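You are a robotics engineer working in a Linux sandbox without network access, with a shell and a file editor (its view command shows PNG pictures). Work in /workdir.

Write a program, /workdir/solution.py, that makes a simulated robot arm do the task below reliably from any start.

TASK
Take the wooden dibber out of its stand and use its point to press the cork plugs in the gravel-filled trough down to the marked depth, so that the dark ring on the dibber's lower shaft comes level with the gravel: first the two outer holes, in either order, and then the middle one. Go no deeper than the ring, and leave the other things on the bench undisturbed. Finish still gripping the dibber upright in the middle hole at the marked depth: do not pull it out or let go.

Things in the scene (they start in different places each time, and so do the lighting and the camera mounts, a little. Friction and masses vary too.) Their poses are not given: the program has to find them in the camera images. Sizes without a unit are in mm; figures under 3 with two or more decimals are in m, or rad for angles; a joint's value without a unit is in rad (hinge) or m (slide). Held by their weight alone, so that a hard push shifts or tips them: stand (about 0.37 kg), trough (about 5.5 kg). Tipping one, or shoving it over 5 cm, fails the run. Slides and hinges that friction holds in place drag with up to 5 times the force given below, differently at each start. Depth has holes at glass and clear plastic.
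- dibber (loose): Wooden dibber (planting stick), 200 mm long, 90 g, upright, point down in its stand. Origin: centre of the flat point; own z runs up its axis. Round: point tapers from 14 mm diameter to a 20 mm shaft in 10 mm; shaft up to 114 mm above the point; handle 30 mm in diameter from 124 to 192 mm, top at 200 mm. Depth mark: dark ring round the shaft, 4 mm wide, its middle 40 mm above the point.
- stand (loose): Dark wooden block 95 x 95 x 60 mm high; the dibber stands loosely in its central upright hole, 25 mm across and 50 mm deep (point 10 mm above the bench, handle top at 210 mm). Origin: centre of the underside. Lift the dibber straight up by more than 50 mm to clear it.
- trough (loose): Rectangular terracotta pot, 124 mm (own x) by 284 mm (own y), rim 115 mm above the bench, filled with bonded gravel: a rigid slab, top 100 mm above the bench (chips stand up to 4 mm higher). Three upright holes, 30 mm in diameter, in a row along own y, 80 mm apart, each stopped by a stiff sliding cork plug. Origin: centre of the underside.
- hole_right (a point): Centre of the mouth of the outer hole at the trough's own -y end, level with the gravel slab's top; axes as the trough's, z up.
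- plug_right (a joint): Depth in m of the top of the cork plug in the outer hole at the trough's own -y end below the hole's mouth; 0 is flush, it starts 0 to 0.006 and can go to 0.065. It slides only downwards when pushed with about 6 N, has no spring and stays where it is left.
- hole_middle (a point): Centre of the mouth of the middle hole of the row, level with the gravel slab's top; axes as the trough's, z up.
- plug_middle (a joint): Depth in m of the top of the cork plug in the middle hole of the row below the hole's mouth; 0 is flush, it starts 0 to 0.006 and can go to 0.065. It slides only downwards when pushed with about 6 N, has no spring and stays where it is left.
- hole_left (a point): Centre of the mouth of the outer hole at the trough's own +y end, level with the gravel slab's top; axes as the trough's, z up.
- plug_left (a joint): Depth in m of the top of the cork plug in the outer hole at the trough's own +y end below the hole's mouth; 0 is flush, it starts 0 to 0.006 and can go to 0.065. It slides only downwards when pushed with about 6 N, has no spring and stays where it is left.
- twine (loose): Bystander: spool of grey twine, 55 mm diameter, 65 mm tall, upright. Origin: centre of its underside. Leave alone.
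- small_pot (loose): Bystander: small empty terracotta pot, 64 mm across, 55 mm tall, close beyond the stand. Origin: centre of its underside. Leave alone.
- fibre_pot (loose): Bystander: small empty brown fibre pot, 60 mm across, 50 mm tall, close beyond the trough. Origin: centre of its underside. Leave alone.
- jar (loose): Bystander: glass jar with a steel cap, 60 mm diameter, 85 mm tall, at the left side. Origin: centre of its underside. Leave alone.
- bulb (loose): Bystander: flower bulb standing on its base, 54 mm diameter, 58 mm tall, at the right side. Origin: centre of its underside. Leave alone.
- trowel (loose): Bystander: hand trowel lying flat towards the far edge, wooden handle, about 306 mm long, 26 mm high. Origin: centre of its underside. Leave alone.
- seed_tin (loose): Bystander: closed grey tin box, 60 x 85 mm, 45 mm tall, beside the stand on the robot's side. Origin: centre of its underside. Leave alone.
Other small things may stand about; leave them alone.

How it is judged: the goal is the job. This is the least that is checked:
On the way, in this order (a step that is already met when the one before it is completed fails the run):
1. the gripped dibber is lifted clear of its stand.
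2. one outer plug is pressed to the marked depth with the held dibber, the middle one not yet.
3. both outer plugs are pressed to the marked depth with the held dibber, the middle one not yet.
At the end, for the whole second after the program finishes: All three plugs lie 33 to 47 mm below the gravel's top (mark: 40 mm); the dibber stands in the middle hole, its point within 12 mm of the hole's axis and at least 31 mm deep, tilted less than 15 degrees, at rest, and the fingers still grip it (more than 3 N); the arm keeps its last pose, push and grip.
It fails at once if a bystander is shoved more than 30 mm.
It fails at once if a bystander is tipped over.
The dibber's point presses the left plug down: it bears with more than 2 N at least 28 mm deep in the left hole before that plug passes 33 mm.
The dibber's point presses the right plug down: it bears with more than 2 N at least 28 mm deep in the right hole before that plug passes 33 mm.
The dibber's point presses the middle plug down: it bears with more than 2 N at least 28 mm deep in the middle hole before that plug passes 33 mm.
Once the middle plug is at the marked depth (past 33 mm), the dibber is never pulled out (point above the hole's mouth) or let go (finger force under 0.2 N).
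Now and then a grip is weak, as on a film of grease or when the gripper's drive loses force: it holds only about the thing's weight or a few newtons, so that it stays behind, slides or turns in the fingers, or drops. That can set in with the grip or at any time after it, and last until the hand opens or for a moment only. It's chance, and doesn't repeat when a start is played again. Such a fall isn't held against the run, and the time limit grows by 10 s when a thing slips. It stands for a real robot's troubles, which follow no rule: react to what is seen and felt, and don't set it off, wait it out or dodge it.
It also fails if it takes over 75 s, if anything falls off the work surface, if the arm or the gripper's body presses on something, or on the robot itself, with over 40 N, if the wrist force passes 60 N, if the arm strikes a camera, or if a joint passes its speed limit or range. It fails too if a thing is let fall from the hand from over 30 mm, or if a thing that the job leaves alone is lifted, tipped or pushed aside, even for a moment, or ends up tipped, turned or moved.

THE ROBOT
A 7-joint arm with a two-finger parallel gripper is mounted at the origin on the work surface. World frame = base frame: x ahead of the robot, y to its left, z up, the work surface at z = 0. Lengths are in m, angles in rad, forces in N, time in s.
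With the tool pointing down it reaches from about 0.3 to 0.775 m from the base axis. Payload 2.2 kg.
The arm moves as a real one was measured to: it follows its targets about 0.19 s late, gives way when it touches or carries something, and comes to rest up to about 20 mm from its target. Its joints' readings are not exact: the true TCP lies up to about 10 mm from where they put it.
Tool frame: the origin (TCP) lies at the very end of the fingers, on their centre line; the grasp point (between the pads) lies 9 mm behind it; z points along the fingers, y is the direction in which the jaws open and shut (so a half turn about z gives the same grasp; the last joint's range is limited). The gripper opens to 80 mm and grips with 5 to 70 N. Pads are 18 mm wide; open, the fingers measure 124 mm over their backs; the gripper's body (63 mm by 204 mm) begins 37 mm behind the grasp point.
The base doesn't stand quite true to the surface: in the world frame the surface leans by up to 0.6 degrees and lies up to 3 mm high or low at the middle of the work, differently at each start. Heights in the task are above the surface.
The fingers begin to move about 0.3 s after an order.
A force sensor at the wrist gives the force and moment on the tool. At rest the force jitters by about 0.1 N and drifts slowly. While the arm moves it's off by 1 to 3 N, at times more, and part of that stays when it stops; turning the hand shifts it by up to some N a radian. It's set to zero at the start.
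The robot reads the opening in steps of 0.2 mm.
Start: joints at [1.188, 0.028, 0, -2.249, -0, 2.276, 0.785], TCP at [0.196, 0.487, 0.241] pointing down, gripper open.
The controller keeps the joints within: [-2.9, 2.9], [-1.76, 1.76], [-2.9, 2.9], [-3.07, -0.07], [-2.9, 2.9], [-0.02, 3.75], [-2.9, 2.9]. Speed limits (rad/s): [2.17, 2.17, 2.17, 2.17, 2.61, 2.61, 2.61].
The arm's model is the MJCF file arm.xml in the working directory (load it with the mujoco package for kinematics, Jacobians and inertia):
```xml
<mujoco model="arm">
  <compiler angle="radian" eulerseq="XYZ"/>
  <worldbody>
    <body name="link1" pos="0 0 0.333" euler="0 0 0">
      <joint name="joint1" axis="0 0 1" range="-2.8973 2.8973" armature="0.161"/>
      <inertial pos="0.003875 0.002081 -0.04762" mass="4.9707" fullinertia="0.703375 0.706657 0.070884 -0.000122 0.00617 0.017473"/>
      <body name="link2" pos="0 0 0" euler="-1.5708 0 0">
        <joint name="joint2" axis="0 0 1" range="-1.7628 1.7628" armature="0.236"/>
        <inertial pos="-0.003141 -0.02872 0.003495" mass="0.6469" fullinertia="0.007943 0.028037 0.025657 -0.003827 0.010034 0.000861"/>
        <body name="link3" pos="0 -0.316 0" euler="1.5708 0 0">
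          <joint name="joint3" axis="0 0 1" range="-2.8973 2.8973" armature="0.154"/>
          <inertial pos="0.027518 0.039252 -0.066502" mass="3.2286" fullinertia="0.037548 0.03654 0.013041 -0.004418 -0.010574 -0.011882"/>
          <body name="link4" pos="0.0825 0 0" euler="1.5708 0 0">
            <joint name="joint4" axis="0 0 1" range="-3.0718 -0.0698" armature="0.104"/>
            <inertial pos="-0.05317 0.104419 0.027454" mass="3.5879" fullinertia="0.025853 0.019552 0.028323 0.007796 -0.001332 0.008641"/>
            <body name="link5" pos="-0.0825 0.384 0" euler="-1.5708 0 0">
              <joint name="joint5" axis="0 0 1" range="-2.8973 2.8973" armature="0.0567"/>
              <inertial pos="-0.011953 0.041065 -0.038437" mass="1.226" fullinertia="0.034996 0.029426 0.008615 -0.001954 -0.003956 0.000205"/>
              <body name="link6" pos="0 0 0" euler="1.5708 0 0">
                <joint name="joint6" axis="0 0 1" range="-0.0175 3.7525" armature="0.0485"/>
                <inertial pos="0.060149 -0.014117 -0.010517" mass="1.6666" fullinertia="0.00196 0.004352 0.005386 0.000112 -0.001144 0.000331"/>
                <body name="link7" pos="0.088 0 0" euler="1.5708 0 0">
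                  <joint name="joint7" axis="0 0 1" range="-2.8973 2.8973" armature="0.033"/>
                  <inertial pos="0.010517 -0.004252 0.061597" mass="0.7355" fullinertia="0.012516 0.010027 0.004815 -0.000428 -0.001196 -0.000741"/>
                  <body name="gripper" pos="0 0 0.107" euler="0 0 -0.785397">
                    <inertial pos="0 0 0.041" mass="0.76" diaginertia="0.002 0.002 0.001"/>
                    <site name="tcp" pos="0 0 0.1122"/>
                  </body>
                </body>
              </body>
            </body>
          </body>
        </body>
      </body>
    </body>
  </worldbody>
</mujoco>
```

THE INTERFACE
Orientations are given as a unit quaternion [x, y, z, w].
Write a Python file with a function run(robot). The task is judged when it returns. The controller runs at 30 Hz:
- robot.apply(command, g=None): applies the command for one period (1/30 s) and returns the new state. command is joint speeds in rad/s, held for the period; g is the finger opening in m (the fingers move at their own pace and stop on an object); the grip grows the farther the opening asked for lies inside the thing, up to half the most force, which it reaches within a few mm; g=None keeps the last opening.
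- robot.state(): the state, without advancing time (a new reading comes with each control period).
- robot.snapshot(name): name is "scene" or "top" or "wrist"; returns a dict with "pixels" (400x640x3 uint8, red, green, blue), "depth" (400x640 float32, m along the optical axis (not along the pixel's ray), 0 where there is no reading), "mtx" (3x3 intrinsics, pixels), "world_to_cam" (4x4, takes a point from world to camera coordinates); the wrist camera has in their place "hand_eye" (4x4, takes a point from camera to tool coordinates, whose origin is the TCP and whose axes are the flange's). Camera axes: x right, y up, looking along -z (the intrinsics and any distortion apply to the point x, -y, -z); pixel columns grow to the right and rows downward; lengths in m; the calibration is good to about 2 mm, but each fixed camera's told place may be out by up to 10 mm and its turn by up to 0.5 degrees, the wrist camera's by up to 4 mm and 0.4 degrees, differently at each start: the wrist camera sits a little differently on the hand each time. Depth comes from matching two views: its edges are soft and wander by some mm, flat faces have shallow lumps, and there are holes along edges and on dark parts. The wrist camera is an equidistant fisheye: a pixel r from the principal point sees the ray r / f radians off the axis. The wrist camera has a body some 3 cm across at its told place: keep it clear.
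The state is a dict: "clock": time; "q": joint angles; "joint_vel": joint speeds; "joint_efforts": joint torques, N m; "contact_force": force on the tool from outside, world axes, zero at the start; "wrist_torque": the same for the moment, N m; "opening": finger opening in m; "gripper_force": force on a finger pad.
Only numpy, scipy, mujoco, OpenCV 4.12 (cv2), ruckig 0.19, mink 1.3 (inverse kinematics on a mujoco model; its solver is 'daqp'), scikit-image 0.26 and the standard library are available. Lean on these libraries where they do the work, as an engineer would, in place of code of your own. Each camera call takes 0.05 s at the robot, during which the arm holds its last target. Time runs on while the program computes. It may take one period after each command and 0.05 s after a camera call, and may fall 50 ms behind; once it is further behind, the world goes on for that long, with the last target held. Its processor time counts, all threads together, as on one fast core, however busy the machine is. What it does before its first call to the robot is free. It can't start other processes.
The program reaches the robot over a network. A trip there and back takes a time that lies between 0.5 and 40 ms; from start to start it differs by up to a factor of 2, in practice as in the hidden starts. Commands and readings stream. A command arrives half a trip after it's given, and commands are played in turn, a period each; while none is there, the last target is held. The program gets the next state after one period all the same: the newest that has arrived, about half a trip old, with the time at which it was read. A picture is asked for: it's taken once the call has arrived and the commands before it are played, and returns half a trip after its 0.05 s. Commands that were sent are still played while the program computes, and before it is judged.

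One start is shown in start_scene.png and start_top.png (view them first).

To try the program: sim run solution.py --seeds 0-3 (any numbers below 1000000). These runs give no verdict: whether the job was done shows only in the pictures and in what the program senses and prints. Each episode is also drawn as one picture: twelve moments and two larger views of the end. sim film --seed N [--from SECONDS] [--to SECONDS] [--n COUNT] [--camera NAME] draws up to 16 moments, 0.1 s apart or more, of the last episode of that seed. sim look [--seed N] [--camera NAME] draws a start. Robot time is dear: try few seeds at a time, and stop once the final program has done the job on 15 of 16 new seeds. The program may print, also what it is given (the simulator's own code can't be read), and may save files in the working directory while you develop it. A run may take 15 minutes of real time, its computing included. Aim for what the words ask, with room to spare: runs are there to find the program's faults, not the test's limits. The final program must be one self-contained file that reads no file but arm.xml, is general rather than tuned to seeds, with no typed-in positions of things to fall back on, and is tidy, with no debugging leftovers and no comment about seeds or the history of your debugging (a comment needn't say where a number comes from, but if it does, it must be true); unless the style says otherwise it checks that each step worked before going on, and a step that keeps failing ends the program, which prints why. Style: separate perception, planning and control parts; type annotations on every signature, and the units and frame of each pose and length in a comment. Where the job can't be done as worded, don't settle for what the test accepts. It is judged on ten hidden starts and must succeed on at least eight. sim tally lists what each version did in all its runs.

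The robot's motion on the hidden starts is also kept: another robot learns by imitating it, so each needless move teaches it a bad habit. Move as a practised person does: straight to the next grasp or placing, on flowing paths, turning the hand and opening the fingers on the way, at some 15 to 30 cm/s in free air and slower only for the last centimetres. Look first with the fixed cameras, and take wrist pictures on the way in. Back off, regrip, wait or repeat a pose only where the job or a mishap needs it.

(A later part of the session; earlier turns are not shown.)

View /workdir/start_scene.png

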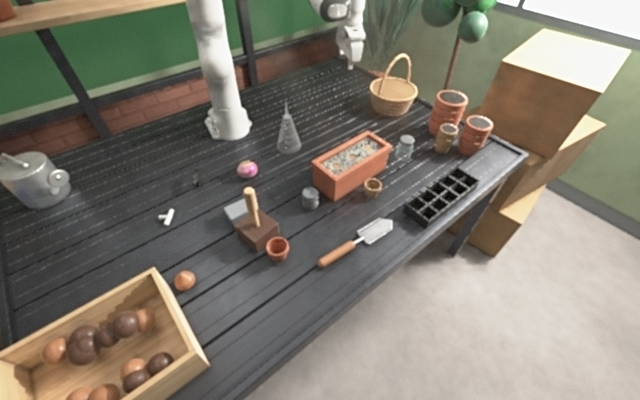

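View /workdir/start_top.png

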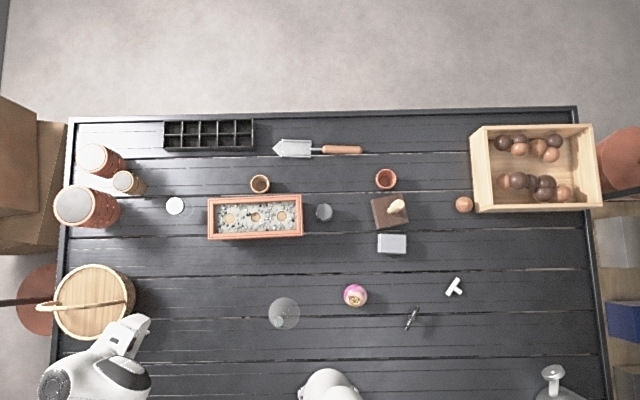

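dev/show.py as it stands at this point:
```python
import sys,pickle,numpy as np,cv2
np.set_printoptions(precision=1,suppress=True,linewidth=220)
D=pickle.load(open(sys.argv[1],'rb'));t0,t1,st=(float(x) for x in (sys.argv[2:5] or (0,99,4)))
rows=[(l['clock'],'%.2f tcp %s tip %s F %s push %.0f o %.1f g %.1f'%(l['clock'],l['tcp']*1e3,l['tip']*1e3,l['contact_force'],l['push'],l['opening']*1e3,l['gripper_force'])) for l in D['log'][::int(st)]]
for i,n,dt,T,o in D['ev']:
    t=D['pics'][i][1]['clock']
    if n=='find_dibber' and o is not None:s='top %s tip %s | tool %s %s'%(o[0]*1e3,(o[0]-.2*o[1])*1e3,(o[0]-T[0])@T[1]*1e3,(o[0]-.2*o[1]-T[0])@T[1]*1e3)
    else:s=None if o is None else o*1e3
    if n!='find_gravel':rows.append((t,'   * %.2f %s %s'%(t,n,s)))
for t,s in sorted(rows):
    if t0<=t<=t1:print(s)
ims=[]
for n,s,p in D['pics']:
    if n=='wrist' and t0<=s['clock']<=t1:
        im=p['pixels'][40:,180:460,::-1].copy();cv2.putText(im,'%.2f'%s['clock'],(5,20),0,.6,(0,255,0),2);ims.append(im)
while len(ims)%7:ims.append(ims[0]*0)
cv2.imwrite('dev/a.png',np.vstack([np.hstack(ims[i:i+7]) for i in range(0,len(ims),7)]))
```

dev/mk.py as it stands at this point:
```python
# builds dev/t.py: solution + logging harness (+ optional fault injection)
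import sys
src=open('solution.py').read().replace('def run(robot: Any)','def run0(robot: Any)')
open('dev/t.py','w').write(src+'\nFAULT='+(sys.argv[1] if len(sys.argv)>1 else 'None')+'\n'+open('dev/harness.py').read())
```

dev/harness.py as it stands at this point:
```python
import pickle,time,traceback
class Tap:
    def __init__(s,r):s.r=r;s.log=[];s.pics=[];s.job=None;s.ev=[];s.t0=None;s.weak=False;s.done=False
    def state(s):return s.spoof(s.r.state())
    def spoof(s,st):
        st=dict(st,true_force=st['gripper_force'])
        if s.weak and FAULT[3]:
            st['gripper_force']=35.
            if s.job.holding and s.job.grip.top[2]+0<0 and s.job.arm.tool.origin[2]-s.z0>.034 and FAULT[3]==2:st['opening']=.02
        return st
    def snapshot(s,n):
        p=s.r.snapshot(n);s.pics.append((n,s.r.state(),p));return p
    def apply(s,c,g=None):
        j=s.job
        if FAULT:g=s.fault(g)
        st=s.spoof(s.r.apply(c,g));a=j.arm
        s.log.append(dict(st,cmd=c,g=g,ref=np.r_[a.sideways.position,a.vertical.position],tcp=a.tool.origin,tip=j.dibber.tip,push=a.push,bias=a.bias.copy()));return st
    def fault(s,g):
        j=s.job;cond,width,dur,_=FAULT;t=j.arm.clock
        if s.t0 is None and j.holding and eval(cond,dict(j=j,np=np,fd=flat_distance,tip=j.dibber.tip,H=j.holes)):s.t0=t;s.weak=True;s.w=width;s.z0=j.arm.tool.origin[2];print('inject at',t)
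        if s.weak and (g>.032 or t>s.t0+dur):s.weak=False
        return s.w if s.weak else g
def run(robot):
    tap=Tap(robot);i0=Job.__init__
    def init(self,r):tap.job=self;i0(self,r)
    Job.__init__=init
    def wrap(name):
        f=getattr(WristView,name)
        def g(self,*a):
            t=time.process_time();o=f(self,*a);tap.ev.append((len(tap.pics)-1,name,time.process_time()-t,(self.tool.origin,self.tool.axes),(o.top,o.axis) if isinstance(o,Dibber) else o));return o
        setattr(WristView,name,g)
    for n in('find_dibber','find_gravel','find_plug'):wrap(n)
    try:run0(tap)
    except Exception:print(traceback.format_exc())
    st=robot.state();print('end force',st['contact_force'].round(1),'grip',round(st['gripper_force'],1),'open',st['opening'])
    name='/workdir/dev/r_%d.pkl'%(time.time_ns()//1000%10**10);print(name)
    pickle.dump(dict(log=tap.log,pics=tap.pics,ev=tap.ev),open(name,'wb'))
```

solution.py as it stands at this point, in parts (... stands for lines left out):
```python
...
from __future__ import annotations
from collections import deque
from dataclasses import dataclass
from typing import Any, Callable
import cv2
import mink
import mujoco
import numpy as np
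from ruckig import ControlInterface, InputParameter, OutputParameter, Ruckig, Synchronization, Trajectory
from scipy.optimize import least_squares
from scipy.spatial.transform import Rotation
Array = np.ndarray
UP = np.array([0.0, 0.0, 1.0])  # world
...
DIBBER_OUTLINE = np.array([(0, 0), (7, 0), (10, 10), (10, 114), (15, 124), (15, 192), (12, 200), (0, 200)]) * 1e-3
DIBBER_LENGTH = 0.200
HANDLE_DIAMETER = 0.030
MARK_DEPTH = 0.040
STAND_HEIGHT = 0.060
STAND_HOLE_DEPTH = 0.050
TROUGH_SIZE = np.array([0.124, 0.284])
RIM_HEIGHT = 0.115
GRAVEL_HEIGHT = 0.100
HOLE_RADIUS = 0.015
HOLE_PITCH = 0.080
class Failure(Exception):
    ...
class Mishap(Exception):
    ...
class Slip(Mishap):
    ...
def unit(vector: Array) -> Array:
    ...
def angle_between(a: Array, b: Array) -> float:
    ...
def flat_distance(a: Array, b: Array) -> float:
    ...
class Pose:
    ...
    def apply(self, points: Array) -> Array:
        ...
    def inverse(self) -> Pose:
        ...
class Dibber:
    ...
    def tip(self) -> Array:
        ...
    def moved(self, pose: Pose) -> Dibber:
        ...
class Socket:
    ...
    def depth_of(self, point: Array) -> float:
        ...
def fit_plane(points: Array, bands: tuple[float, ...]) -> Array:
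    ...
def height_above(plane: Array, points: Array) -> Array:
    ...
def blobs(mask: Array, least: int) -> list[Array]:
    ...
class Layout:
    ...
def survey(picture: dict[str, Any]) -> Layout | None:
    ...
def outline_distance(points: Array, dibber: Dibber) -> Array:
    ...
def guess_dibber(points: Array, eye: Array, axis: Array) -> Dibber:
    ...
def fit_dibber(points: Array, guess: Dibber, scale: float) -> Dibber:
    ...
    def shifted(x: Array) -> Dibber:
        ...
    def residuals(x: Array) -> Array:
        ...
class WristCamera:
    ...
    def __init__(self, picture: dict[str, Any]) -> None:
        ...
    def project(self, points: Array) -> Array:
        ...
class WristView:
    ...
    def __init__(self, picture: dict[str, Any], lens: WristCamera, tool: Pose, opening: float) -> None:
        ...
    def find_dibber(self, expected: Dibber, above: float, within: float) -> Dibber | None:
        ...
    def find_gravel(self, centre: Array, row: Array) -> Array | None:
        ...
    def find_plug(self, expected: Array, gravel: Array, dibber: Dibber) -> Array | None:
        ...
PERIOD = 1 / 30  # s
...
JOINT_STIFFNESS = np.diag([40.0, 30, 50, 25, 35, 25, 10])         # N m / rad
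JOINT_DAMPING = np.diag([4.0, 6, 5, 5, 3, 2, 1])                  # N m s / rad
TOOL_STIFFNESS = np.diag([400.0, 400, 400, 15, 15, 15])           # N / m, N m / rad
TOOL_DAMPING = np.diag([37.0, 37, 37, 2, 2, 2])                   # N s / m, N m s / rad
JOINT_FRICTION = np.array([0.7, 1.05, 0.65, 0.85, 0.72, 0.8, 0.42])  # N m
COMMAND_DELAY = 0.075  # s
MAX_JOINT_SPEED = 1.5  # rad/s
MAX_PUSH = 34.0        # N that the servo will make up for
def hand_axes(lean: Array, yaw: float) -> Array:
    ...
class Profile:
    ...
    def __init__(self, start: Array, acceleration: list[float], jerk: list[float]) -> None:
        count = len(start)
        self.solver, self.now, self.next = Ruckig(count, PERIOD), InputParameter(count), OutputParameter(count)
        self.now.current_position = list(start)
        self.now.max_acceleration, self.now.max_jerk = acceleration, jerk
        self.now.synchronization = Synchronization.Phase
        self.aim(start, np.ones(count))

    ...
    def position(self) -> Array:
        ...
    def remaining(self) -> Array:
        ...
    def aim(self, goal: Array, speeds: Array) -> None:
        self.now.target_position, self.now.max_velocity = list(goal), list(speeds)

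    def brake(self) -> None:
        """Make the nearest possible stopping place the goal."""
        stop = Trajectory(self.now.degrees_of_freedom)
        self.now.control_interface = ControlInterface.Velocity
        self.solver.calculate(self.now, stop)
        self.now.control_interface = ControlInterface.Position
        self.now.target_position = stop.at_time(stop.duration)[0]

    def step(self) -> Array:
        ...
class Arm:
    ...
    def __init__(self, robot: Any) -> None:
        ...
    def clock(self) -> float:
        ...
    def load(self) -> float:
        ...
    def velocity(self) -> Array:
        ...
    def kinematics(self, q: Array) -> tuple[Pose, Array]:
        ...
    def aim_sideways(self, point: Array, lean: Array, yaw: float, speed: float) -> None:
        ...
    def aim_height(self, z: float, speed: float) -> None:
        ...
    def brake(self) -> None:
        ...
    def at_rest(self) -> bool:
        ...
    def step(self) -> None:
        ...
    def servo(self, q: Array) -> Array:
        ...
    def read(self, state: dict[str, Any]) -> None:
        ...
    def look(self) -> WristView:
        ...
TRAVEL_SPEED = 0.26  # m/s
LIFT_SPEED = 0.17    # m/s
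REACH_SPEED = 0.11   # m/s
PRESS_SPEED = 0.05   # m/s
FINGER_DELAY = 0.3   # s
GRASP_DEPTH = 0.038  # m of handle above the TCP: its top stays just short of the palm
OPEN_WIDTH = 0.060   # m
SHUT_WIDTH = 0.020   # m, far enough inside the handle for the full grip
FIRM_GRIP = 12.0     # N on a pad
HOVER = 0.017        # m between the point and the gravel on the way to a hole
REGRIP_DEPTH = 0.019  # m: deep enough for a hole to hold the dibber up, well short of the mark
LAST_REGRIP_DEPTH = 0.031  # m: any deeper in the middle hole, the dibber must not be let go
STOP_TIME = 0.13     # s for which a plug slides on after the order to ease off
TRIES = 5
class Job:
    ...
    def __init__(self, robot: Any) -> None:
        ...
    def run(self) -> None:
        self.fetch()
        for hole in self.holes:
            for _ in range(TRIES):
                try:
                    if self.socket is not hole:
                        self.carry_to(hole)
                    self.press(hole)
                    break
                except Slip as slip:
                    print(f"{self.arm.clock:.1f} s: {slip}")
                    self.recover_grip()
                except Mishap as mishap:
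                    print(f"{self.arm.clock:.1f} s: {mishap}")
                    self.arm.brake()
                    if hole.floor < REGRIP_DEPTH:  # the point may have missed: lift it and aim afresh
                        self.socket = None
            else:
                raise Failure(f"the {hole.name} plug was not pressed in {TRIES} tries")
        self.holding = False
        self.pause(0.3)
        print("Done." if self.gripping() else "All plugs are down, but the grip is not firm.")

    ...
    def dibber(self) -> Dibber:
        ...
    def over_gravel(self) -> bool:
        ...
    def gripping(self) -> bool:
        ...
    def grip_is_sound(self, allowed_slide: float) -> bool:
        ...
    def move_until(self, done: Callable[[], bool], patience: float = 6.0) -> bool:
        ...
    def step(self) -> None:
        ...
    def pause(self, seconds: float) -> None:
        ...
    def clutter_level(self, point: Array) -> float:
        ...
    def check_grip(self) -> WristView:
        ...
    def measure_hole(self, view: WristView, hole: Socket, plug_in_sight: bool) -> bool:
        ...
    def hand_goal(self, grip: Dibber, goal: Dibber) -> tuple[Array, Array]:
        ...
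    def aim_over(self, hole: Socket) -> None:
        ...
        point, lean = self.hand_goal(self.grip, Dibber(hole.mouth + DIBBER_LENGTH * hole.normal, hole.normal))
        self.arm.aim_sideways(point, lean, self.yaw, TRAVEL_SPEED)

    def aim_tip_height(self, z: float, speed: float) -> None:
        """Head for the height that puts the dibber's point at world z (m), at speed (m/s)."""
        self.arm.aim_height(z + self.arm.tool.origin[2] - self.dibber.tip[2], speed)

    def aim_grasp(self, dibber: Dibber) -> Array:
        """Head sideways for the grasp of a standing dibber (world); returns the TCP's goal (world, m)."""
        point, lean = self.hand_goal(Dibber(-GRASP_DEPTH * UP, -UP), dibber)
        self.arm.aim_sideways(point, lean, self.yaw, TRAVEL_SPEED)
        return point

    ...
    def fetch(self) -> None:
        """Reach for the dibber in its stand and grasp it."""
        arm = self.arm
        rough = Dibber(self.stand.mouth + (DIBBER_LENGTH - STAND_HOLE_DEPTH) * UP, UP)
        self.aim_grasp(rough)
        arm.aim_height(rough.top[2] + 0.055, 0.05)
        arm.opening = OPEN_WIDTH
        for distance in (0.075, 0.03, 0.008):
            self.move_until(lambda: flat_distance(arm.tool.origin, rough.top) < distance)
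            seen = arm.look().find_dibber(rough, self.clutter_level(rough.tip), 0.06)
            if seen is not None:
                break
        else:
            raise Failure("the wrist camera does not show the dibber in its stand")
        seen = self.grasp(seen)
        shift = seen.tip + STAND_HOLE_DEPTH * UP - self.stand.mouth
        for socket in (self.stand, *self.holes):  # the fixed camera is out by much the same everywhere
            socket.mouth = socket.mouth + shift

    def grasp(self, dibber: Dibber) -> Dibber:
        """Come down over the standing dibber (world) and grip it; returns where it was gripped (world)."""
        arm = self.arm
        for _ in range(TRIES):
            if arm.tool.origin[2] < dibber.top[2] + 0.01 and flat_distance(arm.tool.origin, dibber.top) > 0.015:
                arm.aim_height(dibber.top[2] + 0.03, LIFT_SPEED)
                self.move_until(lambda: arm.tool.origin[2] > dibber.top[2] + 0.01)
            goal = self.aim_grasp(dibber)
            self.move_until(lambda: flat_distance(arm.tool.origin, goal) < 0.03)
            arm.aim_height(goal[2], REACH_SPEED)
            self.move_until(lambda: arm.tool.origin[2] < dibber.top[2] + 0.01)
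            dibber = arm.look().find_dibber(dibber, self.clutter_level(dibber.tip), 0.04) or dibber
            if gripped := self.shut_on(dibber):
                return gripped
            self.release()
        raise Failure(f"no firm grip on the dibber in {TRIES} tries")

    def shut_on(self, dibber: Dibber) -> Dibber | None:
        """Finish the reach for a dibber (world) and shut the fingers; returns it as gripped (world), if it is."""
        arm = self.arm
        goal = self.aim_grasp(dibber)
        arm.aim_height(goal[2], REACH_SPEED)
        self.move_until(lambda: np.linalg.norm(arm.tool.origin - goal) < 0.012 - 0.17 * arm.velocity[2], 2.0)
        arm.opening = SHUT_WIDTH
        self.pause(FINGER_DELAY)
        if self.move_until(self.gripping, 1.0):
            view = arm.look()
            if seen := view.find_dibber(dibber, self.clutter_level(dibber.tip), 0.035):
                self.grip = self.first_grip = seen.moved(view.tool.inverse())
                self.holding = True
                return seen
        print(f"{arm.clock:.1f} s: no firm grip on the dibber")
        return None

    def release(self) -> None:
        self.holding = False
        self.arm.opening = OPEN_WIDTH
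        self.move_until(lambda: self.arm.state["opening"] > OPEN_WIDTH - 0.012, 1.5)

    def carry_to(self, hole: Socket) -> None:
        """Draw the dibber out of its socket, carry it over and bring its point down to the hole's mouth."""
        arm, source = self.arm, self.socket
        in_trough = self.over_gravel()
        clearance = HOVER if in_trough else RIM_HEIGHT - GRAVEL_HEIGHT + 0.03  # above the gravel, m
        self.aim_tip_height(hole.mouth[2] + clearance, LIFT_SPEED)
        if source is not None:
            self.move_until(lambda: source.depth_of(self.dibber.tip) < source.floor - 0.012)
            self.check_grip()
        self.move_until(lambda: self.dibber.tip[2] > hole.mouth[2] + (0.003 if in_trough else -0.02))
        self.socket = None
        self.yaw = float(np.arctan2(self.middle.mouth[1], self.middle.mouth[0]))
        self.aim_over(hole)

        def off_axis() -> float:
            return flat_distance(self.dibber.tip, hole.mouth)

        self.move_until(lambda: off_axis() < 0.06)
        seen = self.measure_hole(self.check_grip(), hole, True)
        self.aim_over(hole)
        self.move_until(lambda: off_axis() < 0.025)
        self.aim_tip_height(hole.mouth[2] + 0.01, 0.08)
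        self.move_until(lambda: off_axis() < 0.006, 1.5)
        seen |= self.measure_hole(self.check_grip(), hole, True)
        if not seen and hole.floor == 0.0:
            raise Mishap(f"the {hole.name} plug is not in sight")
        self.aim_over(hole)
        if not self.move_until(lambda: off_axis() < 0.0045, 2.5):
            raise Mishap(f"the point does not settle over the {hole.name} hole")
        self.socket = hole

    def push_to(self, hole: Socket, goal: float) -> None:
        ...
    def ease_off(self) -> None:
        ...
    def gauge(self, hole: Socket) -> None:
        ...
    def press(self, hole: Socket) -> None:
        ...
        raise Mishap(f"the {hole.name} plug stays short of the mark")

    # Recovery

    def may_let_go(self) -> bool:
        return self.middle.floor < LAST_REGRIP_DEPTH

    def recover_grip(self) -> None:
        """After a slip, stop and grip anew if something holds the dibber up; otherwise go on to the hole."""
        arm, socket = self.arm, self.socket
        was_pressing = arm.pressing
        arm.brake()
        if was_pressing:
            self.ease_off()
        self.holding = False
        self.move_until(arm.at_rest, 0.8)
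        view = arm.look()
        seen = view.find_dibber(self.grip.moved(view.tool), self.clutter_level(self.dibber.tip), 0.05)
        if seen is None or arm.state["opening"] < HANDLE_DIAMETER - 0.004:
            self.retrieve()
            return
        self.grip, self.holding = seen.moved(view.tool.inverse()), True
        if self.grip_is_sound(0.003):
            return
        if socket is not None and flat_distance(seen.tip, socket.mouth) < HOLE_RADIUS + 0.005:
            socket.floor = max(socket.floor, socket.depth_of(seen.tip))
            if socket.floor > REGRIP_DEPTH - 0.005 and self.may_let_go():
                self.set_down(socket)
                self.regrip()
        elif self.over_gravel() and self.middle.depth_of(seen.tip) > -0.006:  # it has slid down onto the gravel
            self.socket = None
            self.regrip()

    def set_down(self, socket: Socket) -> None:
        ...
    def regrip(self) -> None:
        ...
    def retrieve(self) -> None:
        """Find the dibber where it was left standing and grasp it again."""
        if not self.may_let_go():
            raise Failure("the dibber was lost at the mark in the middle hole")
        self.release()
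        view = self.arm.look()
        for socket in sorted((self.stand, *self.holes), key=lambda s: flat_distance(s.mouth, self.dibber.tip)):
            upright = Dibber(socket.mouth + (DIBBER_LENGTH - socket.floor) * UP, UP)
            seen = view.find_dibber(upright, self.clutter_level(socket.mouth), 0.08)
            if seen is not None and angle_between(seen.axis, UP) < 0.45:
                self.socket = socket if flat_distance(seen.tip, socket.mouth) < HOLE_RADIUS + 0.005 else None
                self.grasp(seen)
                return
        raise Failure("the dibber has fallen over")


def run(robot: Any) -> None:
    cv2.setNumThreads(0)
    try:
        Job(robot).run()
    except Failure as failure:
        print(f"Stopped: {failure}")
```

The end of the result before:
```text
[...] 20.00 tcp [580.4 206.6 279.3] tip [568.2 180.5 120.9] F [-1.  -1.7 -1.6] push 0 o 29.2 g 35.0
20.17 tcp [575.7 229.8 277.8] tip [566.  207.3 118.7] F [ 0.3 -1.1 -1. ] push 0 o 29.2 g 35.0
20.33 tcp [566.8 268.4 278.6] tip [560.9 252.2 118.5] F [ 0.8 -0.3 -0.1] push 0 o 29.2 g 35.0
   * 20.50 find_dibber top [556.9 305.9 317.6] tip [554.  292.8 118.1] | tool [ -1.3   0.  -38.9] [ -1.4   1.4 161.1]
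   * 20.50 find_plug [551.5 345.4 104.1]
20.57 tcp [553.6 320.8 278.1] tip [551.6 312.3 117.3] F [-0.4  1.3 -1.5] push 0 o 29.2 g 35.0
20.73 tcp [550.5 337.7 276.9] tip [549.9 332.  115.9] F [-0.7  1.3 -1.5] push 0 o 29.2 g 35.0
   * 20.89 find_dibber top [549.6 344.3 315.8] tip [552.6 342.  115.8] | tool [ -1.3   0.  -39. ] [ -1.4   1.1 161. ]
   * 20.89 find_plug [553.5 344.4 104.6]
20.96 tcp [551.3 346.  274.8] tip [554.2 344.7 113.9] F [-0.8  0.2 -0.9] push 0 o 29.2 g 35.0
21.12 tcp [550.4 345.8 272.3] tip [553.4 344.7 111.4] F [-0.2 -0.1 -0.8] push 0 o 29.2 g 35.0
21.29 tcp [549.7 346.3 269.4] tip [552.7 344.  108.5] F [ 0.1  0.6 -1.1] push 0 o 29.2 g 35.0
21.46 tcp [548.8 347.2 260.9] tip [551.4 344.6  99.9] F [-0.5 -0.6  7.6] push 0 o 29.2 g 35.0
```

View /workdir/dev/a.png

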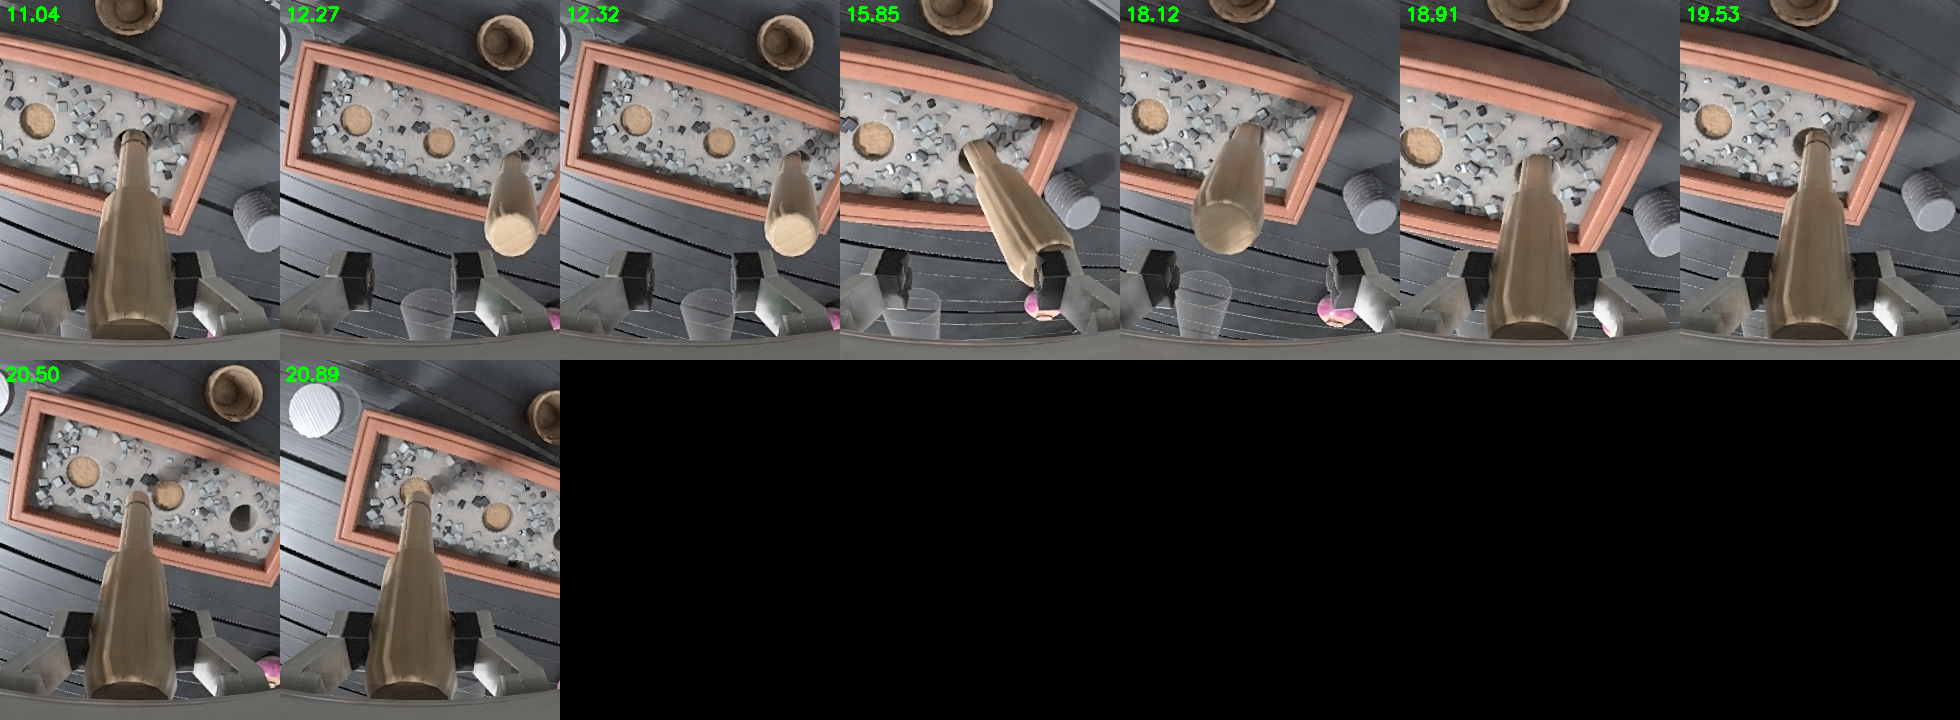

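```bash
cd /workdir; cat dev/edlib.py - > dev/ed5.py <<'E'
# braking
rep("""        self.now.max_acceleration, self.now.max_jerk = acceleration, jerk
""","""        self.acceleration, self.jerk = np.array(acceleration), np.array(jerk)
""")
rep("""list(goal), list(speeds)
""","""list(goal), list(speeds)
        self.now.max_acceleration, self.now.max_jerk = list(self.acceleration), list(self.jerk)
""")
rep('''        """Make the nearest possible stopping place the goal."""
''','''        """Stop briskly: the nearest possible stopping place becomes the goal."""
        self.now.max_acceleration, self.now.max_jerk = list(2 * self.acceleration), list(4 * self.jerk)
''')
between("    def aim_grasp(","    # Steps",'''    def aim_grasp(self, dibber: Dibber, standoff: float) -> Array:
        """Head sideways for the grasp of a dibber (world), standoff (m) up its axis; returns that TCP position."""
        point, lean = self.hand_goal(Dibber((standoff - GRASP_DEPTH) * UP, -UP), dibber)
        self.arm.aim_sideways(point, lean, self.yaw, TRAVEL_SPEED)
        return point

''')
rep("self.aim_grasp(rough)","self.aim_grasp(rough, GRASP_DEPTH)")
rep("""        seen = self.grasp(seen)
        shift = seen.tip + STAND_HOLE_DEPTH * UP - self.stand.mouth
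""","""        self.stand.mouth[:2] = seen.tip[:2]
        self.grasp(seen)
        self.stand.mouth = self.dibber.tip + STAND_HOLE_DEPTH * UP
""".replace("        self.stand.mouth[:2] = seen.tip[:2]\n",""))
rep("""        for socket in (self.stand, *self.holes):  # the fixed camera is out by much the same everywhere
            socket.mouth = socket.mouth + shift
""","""        for hole in self.holes:  # the fixed camera is out by much the same everywhere
            hole.mouth = hole.mouth + self.dibber.tip - rough.tip
""")
between("    def grasp(self","    def release(",'''    def grasp(self, dibber: Dibber) -> None:
        """From above it, come down over the standing dibber (world) and grip it."""
        arm = self.arm
        for _ in range(TRIES):
            above = self.aim_grasp(dibber, GRASP_DEPTH)
            if angle_between(dibber.axis, UP) > np.radians(7):  # the hand must have leant over first
                self.move_until(arm.at_rest, 3.0)
            self.move_until(lambda: flat_distance(arm.tool.origin, above) < 0.03)
            arm.aim_height(above[2] - GRASP_DEPTH, REACH_SPEED)
            self.move_until(lambda: arm.tool.origin[2] < above[2] + 0.012)
            dibber = arm.look().find_dibber(dibber, self.clutter_level(dibber.tip), 0.04) or dibber
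            if self.shut_on(dibber):
                return
            self.back_off(dibber)
            dibber = arm.look().find_dibber(dibber, self.clutter_level(dibber.tip), 0.07) or dibber
        raise Failure(f"no firm grip on the dibber in {TRIES} tries")

    def shut_on(self, dibber: Dibber) -> bool:
        """Finish the reach for a dibber (world) and shut the fingers; says whether they hold it."""
        arm = self.arm
        goal = self.aim_grasp(dibber, 0.0)
        arm.aim_height(goal[2], REACH_SPEED)
        free_load = max(arm.load, 0.0)

        def blocked() -> bool:
            return arm.load > free_load + 4.0

        def nearly_there() -> bool:  # the hand arrives while the fingers get going
            return bool(np.linalg.norm(arm.tool.origin - goal) < 0.014 + 0.15 * np.linalg.norm(arm.velocity))

        self.move_until(lambda: nearly_there() or blocked(), 2.0)
        if nearly_there():
            arm.opening = SHUT_WIDTH
            self.move_until(blocked, FINGER_DELAY)
        if blocked():
            arm.brake()
            self.ease_off()
        if arm.opening == SHUT_WIDTH and self.move_until(self.gripping, 1.0):
            view = arm.look()
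            if seen := view.find_dibber(dibber, self.clutter_level(dibber.tip), 0.035):
                self.grip = self.first_grip = seen.moved(view.tool.inverse())
                self.holding = True
                return True
        print(f"{arm.clock:.1f} s: no firm grip on the dibber")
        return False

    def back_off(self, dibber: Dibber) -> None:
        """Open the fingers and raise them over the top of a standing dibber (world)."""
        self.release()
        self.arm.aim_height(max(dibber.top[2] + 0.035, self.arm.tool.origin[2]), LIFT_SPEED)
        self.move_until(lambda: self.arm.tool.origin[2] > dibber.top[2] + 0.02)

''')
between("        in_trough = self.over_gravel()","        self.socket = None\n        self.yaw",'''        gravel, rim = hole.mouth[2], hole.mouth[2] + RIM_HEIGHT - GRAVEL_HEIGHT  # world heights, m
        if self.over_gravel():
            cruise, clear = gravel + HOVER, gravel + 0.004
        else:
            cruise, clear = rim + 0.03, self.stand.mouth[2] + 0.02 if source is self.stand else rim + 0.01
        self.aim_tip_height(cruise, LIFT_SPEED)
        if source is not None:
            self.move_until(lambda: source.depth_of(self.dibber.tip) < source.floor - 0.012)
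            self.check_grip()
        if not self.move_until(lambda: self.dibber.tip[2] > clear, 3.0):
            raise Failure("the dibber cannot be lifted clear")
''')
rep("""        if seen is None or arm.state["opening"] < HANDLE_DIAMETER - 0.004:
            self.retrieve()
            return
        self.grip, self.holding = seen.moved(view.tool.inverse()), True
""","""        if seen is None and self.gripping():  # a bad picture: what is felt says it is still there
            self.holding = True
            return
        if seen is None or not self.between_pads(seen.moved(view.tool.inverse())):
            self.retrieve()
            return
        self.grip, self.holding = seen.moved(view.tool.inverse()), True
""")
rep("    def recover_grip(",'''    def between_pads(self, grip: Dibber) -> bool:
        """Whether the handle of a dibber (tool frame) lies between the fingers' pads."""
        offset = np.array([0.0, 0.0, -0.009]) - grip.top
        centred = np.linalg.norm(np.cross(offset, grip.axis)) < 0.012 and offset @ grip.axis < 0.0
        return bool(centred and self.arm.state["opening"] > HANDLE_DIAMETER - 0.004)

    def recover_grip(''')
between("        self.release()\n        view = self.arm.look()","def run(robot",'''        self.release()
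        view = self.arm.look()
        for socket in sorted((self.stand, *self.holes), key=lambda s: flat_distance(s.mouth, self.dibber.tip)):
            upright = Dibber(socket.mouth + (DIBBER_LENGTH - socket.floor) * UP, UP)
            seen = view.find_dibber(upright, self.clutter_level(socket.mouth), 0.09)
            if seen is not None and angle_between(seen.axis, UP) < 0.5:
                break
        else:
            raise Failure("the dibber has fallen over, and cannot be gripped upright again")
        if flat_distance(self.arm.tool.origin, seen.top) > 0.012:
            self.back_off(seen)
        self.grasp(seen)
        socket = min((self.stand, *self.holes), key=lambda s: flat_distance(s.mouth, self.dibber.tip))
        self.socket = None
        if flat_distance(self.dibber.tip, socket.mouth) < HOLE_RADIUS + 0.005:
            self.socket, socket.floor = socket, max(socket.depth_of(self.dibber.tip), 0.0)


''')
rep("""        print("Done." if self.gripping() else "All plugs are down, but the grip is not firm.")
""","""        for hole in self.holes:
            if hole.floor > MARK_DEPTH + 0.005:
                raise Failure(f"the {hole.name} plug has gone past the mark, to {hole.floor * 1e3:.0f} mm")
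        print("Done." if self.gripping() else "All plugs are at the mark, but the grip is not firm.")
""")
open('solution.py','w').write(s)
h=open('dev/harness.py').read()
h=h.replace("        return s.w if s.weak else g","""        if s.weak and FAULT[3]==0 and t>s.t0+.25 and dur>50 and s.w>.0305:s.weak=False
        return s.w if s.weak else g""")
open('dev/harness.py','w').write(h)
E
python dev/ed5.py; mv dev/r_* dev/old
t(){ python dev/mk.py "$2"; cp dev/t.py dev/t_$1.py; sim run dev/t_$1.py --seeds $1 | grep -v '^1 run'; }
t 22 "('H[0].floor>.03 and j.socket is None',.0308,99,0)"
t 24 "('H[0].floor>.03 and j.socket is None and fd(tip,H[0].mouth)>.01',.0308,99,0)"
t 25 "('j.stand.depth_of(tip)<.04',.0308,99,0)"
t 26 "('j.socket is None and fd(tip,H[0].mouth)<.03',.0308,.12,0)"
```

```text
seed 22: ran (24.17 s)
  peaks (forces smoothed over 0.04 s; joint_speed as a share of its limit): {'wrist_N': 11.87, 'joint_speed': 0.31}
  printed:
    10.6 s: right plug pressed 39.5 mm deep
    inject at 11.1083
    11.4 s: the grip has lost its force
    19.1 s: left plug pressed 39.4 mm deep
    22.5 s: middle plug pressed 40.2 mm deep
    Done.
    end force [-0.8  0.6  1. ] grip 35.0 open 0.029232
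    /workdir/dev/r_6885578507.pkl
seed 22 drawn, picture: /workdir/pics/film_25_22.png
seed 24: ran (16.12 s)
  peaks (forces smoothed over 0.04 s; joint_speed as a share of its limit): {'wrist_N': 11.94, 'joint_speed': 0.31}
  printed:
    10.5 s: right plug pressed 40.9 mm deep
    inject at 11.4417
    11.8 s: the grip has lost its force
    14.1 s: no firm grip on the dibber
    Stopped: the dibber has fallen over, and cannot be gripped upright again
    end force [-0.1  0.4 -0. ] grip 0.0 open 0.053998
    /workdir/dev/r_6933330118.pkl
seed 24 drawn, picture: /workdir/pics/film_26_24.png
seed 25: ran (21.62 s, 0.1 s of it while the program computed)
  peaks (forces smoothed over 0.04 s; joint_speed as a share of its limit): {'wrist_N': 12.16, 'joint_speed': 0.25}
  printed:
    inject at 3.9333
    4.2 s: the grip has lost its force
    12.1 s: left plug pressed 39.9 mm deep
    16.2 s: right plug pressed 39.6 mm deep
    19.9 s: middle plug pressed 40.0 mm deep
    Done.
    end force [-0.4 -0.2  1. ] grip 35.0 open 0.029232
    /workdir/dev/r_7005865769.pkl
seed 25 drawn, picture: /workdir/pics/film_27_25.png
seed 26: ran (19.42 s)
  peaks (forces smoothed over 0.04 s; joint_speed as a share of its limit): {'wrist_N': 12.29, 'joint_speed': 0.26}
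  printed:
    inject at 6.3833
    6.9 s: the dibber has left the fingers
    10.6 s: left plug pressed 41.4 mm deep
    14.4 s: right plug pressed 39.7 mm deep
    17.8 s: middle plug pressed 40.1 mm deep
    Done.
    end force [-0.4 -0.2  0.1] grip 35.0 open 0.029232
    /workdir/dev/r_7100771016.pkl
seed 26 drawn, picture: /workdir/pics/film_28_26.png
```

```bash
cd /workdir; python dev/show.py dev/r_6885578507.pkl 11 17 6 | grep '\*'; python dev/show.py dev/r_7100771016.pkl 6.3 10.7 4; cp dev/a.png dev/b.png; python dev/show.py dev/r_6933330118.pkl 11.4 15 3
```

View /workdir/dev/a.png

View /workdir/pics/film_26_24.png

```text
   * 12.13 find_dibber top [569.5 243.  254.1] tip [573.1 175.9  65.7] | tool [ 10.9 -11.9  28.6] [-16.5  45.1 218.3]
   * 12.83 find_dibber top [569.6 243.  254. ] tip [572.7 175.8  65.6] | tool [ 11.  -12.4  28.7] [-16.8  44.5 218.3]
   * 14.72 find_dibber top [569.9 244.  254.8] tip [572.7 176.3  66.6] | tool [ 2.4 -2.3  6. ] [  2.   -1.7 206. ]
   * 15.53 find_dibber top [569.7 242.4 255. ] tip [572. 177.  66.] | tool [ -1.5   0.6 -38.2] [ -1.3  -1.7 161.8]
   * 15.98 find_dibber top [570.  242.6 270. ] tip [571.9 177.2  81. ] | tool [ -1.5   0.5 -38.2] [ -1.6  -2.  161.8]
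   * 16.91 find_dibber top [554.6 311.1 311. ] tip [556.3 285.8 112.6] | tool [ -1.4   0.5 -38.3] [ -1.7  -1.8 161.7]
   * 16.91 find_plug [551.7 344.2 104.5]
6.35 tcp [ 554.4 -144.4  311. ] tip [ 554.7 -143.9  148.8] F [ 1.9 -1.7 -0.5] push 0 o 29.2 g 35.0
6.48 tcp [ 552.9 -164.9  310.9] tip [ 553.2 -164.5  148.8] F [-0.3  0.  -0.8] push 0 o 29.2 g 35.0
6.62 tcp [ 549.7 -174.2  311.7] tip [ 550.4 -174.8  149.5] F [ 0.2 -0.5 -0.6] push 0 o 29.2 g 35.0
   * 6.71 find_dibber top [ 547.4 -175.2  348.2] tip [ 548.3 -178.6  148.3] | tool [  0.   -0.8 -37.9] [ -1.1  -1.6 162.1]
   * 6.71 find_plug [ 544.3 -180.9  106.6]
6.81 tcp [ 544.2 -177.2  303.1] tip [ 545.8 -180.4  141. ] F [ 0.5  0.2 -0.2] push 0 o 30.7 g 0.0
6.94 tcp [ 541.9 -176.5  294.8] tip [ 543.4 -179.6  132.7] F [-0.3  0.3  3.9] push 0 o 23.8 g 33.5
   * 7.03 find_dibber top [ 541.6 -175.2  300.1] tip [ 545.8 -182.4  100.2] | tool [-1.5 -0.8 -5.6] [ -0.4  -0.6 194.4]
7.12 tcp [ 542.5 -177.8  294.6] tip [ 545.1 -180.7  132.5] F [0.8 0.3 1.1] push 0 o 23.5 g 32.9
7.26 tcp [ 542.2 -178.8  294.5] tip [ 544.8 -181.5  132.4] F [0.1 0.2 2. ] push 0 o 23.5 g 33.1
7.39 tcp [ 542.3 -178.3  294.5] tip [ 544.9 -181.   132.4] F [ 0.  -0.2  0.8] push 0 o 26.8 g 0.0
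7.53 tcp [ 542.5 -177.4  292.2] tip [ 544.4 -180.1  130.1] F [ 0.1 -0.2  0.3] push 0 o 39.2 g 0.0
   * 7.68 find_dibber top [ 545.2 -178.8  300.3] tip [ 545.8 -182.6  100.3] | tool [  3.5   0.5 -11.1] [  1.8  -0.5 188.8]
   * 7.73 find_dibber top [ 544.2 -178.5  300.2] tip [ 545.6 -182.8  100.2] | tool [  2.5   0.6 -11.8] [  2.1  -0.3 188.2]
7.77 tcp [ 542.2 -177.2  288. ] tip [ 543.  -179.5  125.8] F [-0.   0.1 -0.2] push 0 o 59.1 g 0.0
7.90 tcp [ 542.2 -177.2  287.9] tip [ 543.  -179.5  125.8] F [-0.2  0.5  0.2] push 0 o 59.9 g 0.0
8.03 tcp [ 542.6 -178.   285.5] tip [ 542.8 -179.9  123.4] F [-0.6 -0.2 -0.2] push 0 o 60.1 g 0.0
8.17 tcp [ 543.8 -179.5  275.4] tip [ 543.9 -181.   113.2] F [-0.1 -0.5 -0. ] push 0 o 60.1 g 0.0
8.30 tcp [ 544.7 -179.8  263.2] tip [ 545.1 -181.4  101.1] F [ 0.1 -0.5 -0.8] push 0 o 60.1 g 0.0
8.43 tcp [ 544.7 -179.8  259.6] tip [ 545.2 -181.4   97.5] F [-0.3 -0.  -0.1] push 0 o 53.8 g 0.0
8.57 tcp [ 544.8 -179.8  260.7] tip [ 545.6 -181.5   98.6] F [ 0.   0.1 -0.1] push 0 o 41.0 g 0.0
8.70 tcp [ 544.9 -179.9  261.9] tip [ 546.1 -181.7   99.8] F [-0.4 -0.2 -0.8] push 0 o 29.2 g 35.0
   * 8.76 find_dibber top [ 542.4 -177.2  300.1] tip [ 545.8 -181.6  100.2] | tool [ -2.8  -0.8 -38.1] [ -1.5  -1.5 161.9]
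8.89 tcp [ 545.  -179.9  262.1] tip [ 545.8 -181.6  100.2] F [ 0.1  0.  -1.1] push 0 o 29.2 g 35.0
9.03 tcp [ 545.1 -179.6  261.7] tip [ 545.8 -181.4   99.8] F [-0.3 -0.2  6.6] push 3 o 29.2 g 35.0
9.16 tcp [ 545.5 -179.5  261.5] tip [ 546.1 -181.6   99.6] F [-0.6 -0.  11. ] push 8 o 29.2 g 35.0
9.29 tcp [ 546.1 -179.7  259.6] tip [ 547.3 -181.9   97.7] F [-0.6 -0.2 11.4] push 11 o 29.2 g 35.0
9.43 tcp [ 545.3 -179.3  254.5] tip [ 546.  -181.4   92.6] F [-0.6 -0.8 12.1] push 12 o 29.2 g 35.0
   * 9.47 find_dibber top [ 542.8 -176.5  290.9] tip [ 545.5 -181.2   90.9] | tool [ -2.7  -0.8 -38.2] [ -1.9  -1.4 161.8]
9.61 tcp [ 545.6 -179.3  243.7] tip [ 545.3 -181.1   81.9] F [-0.1 -0.1 12.1] push 12 o 29.2 g 35.0
9.74 tcp [ 546.1 -179.4  236. ] tip [ 545.5 -181.    74.2] F [-0.7 -0.4 11.6] push 8 o 29.2 g 35.0
   * 9.89 find_dibber top [ 543.9 -176.5  270.1] tip [ 545.8 -181.2   70.2] | tool [ -2.8  -0.9 -38.3] [ -1.5  -1.3 161.7]
9.93 tcp [ 546.2 -179.4  232.1] tip [ 545.9 -181.3   70.4] F [-0.3 -0.3  3.3] push 3 o 29.2 g 35.0
10.06 tcp [ 546.2 -179.4  232.1] tip [ 545.8 -181.3   70.3] F [-0.2 -0.2  4.8] push 4 o 29.2 g 35.0
10.19 tcp [ 546.2 -179.4  232. ] tip [ 546.  -181.4   70.2] F [-0.3 -0.5  7.5] push 6 o 29.2 g 35.0
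10.32 tcp [ 546.6 -179.6  231.8] tip [ 546.8 -181.7   70.1] F [-0.5 -0.6 11. ] push 9 o 29.2 g 35.0
10.46 tcp [ 546.4 -179.5  230.9] tip [ 546.8 -181.6   69.1] F [-0.3 -0.5 12. ] push 8 o 29.2 g 35.0
   * 10.62 find_dibber top [ 543.2 -176.1  265.1] tip [ 545.3 -181.6   65.2] | tool [ -2.8  -1.  -38.2] [ -2.   -0.7 161.8]
10.65 tcp [ 545.8 -179.2  226.7] tip [ 545.7 -181.8   64.9] F [-0.3  0.   7.2] push 2 o 29.2 g 35.0
11.44 tcp [569.1 159.6 282.6] tip [570.8 161.9 121.7] F [-0.9 -0.2 -2.2] push 0 o 29.2 g 34.9
11.54 tcp [568.7 174.4 281.4] tip [570.4 176.7 120.5] F [ 0.1 -1.6 -1. ] push 0 o 29.2 g 34.9
11.64 tcp [568.3 195.4 281.2] tip [569.7 197.8 120.3] F [-0.2 -1.  -1. ] push 0 o 29.2 g 34.9
11.74 tcp [567.9 220.8 281.5] tip [569.3 223.2 120.6] F [-0.5 -0.1 -0.7] push 0 o 29.2 g 34.9
11.84 tcp [567.7 247.5 281.9] tip [569.2 249.8 121. ] F [ 0.9 -0.3  0. ] push 0 o 30.7 g 0.0
11.94 tcp [568.  272.2 282.8] tip [569.8 274.7 121.9] F [0.5 1.1 0. ] push 0 o 30.9 g 0.8
12.04 tcp [568.8 289.3 283.8] tip [571.1 292.  122.9] F [-1.   2.1 -1.5] push 0 o 30.0 g 8.1
12.14 tcp [569.8 293.4 284. ] tip [572.4 296.3 123.1] F [ 0.1  0.7 -0.8] push 0 o 29.4 g 34.7
12.24 tcp [571.2 290.7 284. ] tip [573.8 293.6 123.2] F [ 0.4  0.4 -0.8] push 0 o 29.4 g 34.7
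12.34 tcp [572.2 288.5 284.1] tip [575.  291.3 123.2] F [-0.3  0.7 -1. ] push 0 o 29.4 g 34.7
   * 12.43 find_dibber top [571.  291.2 309.2] tip [569.5 282.4 109.4] | tool [  0.4  -3.9 -25. ] [ -9.6   4.4 174.6]
   * 12.49 find_dibber top [571.  290.9 309.4] tip [569.6 282.3 109.6] | tool [  0.4  -3.8 -25.1] [ -9.5   4.3 174.5]
12.56 tcp [572.5 287.5 284.5] tip [569.5 282.1 109.7] F [-0.   0.5 -1.3] push 0 o 29.4 g 34.7
12.66 tcp [572.3 287.4 284.7] tip [569.3 282.1 109.9] F [-0.3  0.5 -0.8] push 0 o 29.4 g 34.7
12.76 tcp [572.2 287.3 284.9] tip [569.1 282.  110. ] F [ 0.   0.2 -0.8] push 0 o 29.4 g 34.7
12.86 tcp [572.  287.3 284.9] tip [568.9 281.9 110.1] F [-0.1  0.4 -0.2] push 0 o 32.3 g 0.0
12.96 tcp [572.  287.2 285.2] tip [569.1 281.7 110.4] F [-0.1  0.3  0.2] push 0 o 40.8 g 0.0
13.06 tcp [571.3 286.9 283.4] tip [568.  279.7 108.6] F [ 0.3 -0.   0.7] push 0 o 43.6 g 0.0
13.16 tcp [569.3 287.2 277.8] tip [563.6 276.1 103.3] F [ 0.   0.4 -0.3] push 0 o 38.6 g 0.0
13.26 tcp [568.6 288.8 272.6] tip [560.7 274.   98.5] F [ 0.1  0.7 -0.6] push 0 o 29.0 g 0.0
13.36 tcp [569.  290.  271.2] tip [560.5 274.1  97.2] F [ 0.2  0.3 -0.4] push 0 o 21.5 g 0.0
13.46 tcp [569.8 289.8 271.6] tip [561.4 274.   97.6] F [ 0.3 -0.1  0.2] push 0 o 20.1 g 0.0
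13.56 tcp [570.4 288.7 271.7] tip [562.  273.   97.7] F [-0.3 -0.1 -0.5] push 0 o 20.1 g 0.0
13.66 tcp [570.9 287.7 271.7] tip [562.3 272.2  97.7] F [-0.1 -0.1 -0.3] push 0 o 20.1 g 0.0
13.76 tcp [571.  287.5 271.7] tip [562.4 272.1  97.6] F [-0.1  0.2 -0.1] push 0 o 20.1 g 0.0
13.86 tcp [570.9 287.5 271.7] tip [562.4 272.1  97.7] F [-0.1  0.1 -0. ] push 0 o 20.1 g 0.0
13.96 tcp [570.9 287.6 271.7] tip [562.3 272.2  97.6] F [-0.3  0.3  0.2] push 0 o 20.1 g 0.0
14.06 tcp [570.8 287.9 271.7] tip [562.2 272.4  97.7] F [-0.1  0.1  0.1] push 0 o 20.1 g 0.0
14.16 tcp [570.7 288.1 271.7] tip [562.1 272.6  97.7] F [0.  0.4 0.2] push 0 o 20.1 g 0.0
14.26 tcp [570.6 288.2 271.7] tip [562.  272.7  97.6] F [-0.1  0.2 -0.1] push 0 o 20.1 g 0.0
14.36 tcp [570.6 288.2 271.7] tip [562.1 272.7  97.7] F [-0.1  0.2 -0.1] push 0 o 20.1 g 0.0
14.46 tcp [570.6 288.2 271.7] tip [562.1 272.7  97.7] F [ 0.1  0.4 -0.1] push 0 o 20.7 g 0.0
14.56 tcp [570.6 288.2 271.7] tip [562.1 272.7  97.6] F [ 0.1  0.4 -0. ] push 0 o 28.4 g 0.0
14.66 tcp [570.6 288.2 271.7] tip [562.  272.7  97.6] F [ 0.1  0.3 -0. ] push 0 o 38.2 g 0.0
14.76 tcp [570.6 288.2 271.7] tip [562.  272.7  97.7] F [ 0.   0.4 -0.1] push 0 o 48.1 g 0.0
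   * 14.82 find_dibber None
   * 14.82 find_dibber None
   * 14.82 find_dibber None
   * 14.82 find_dibber None
```

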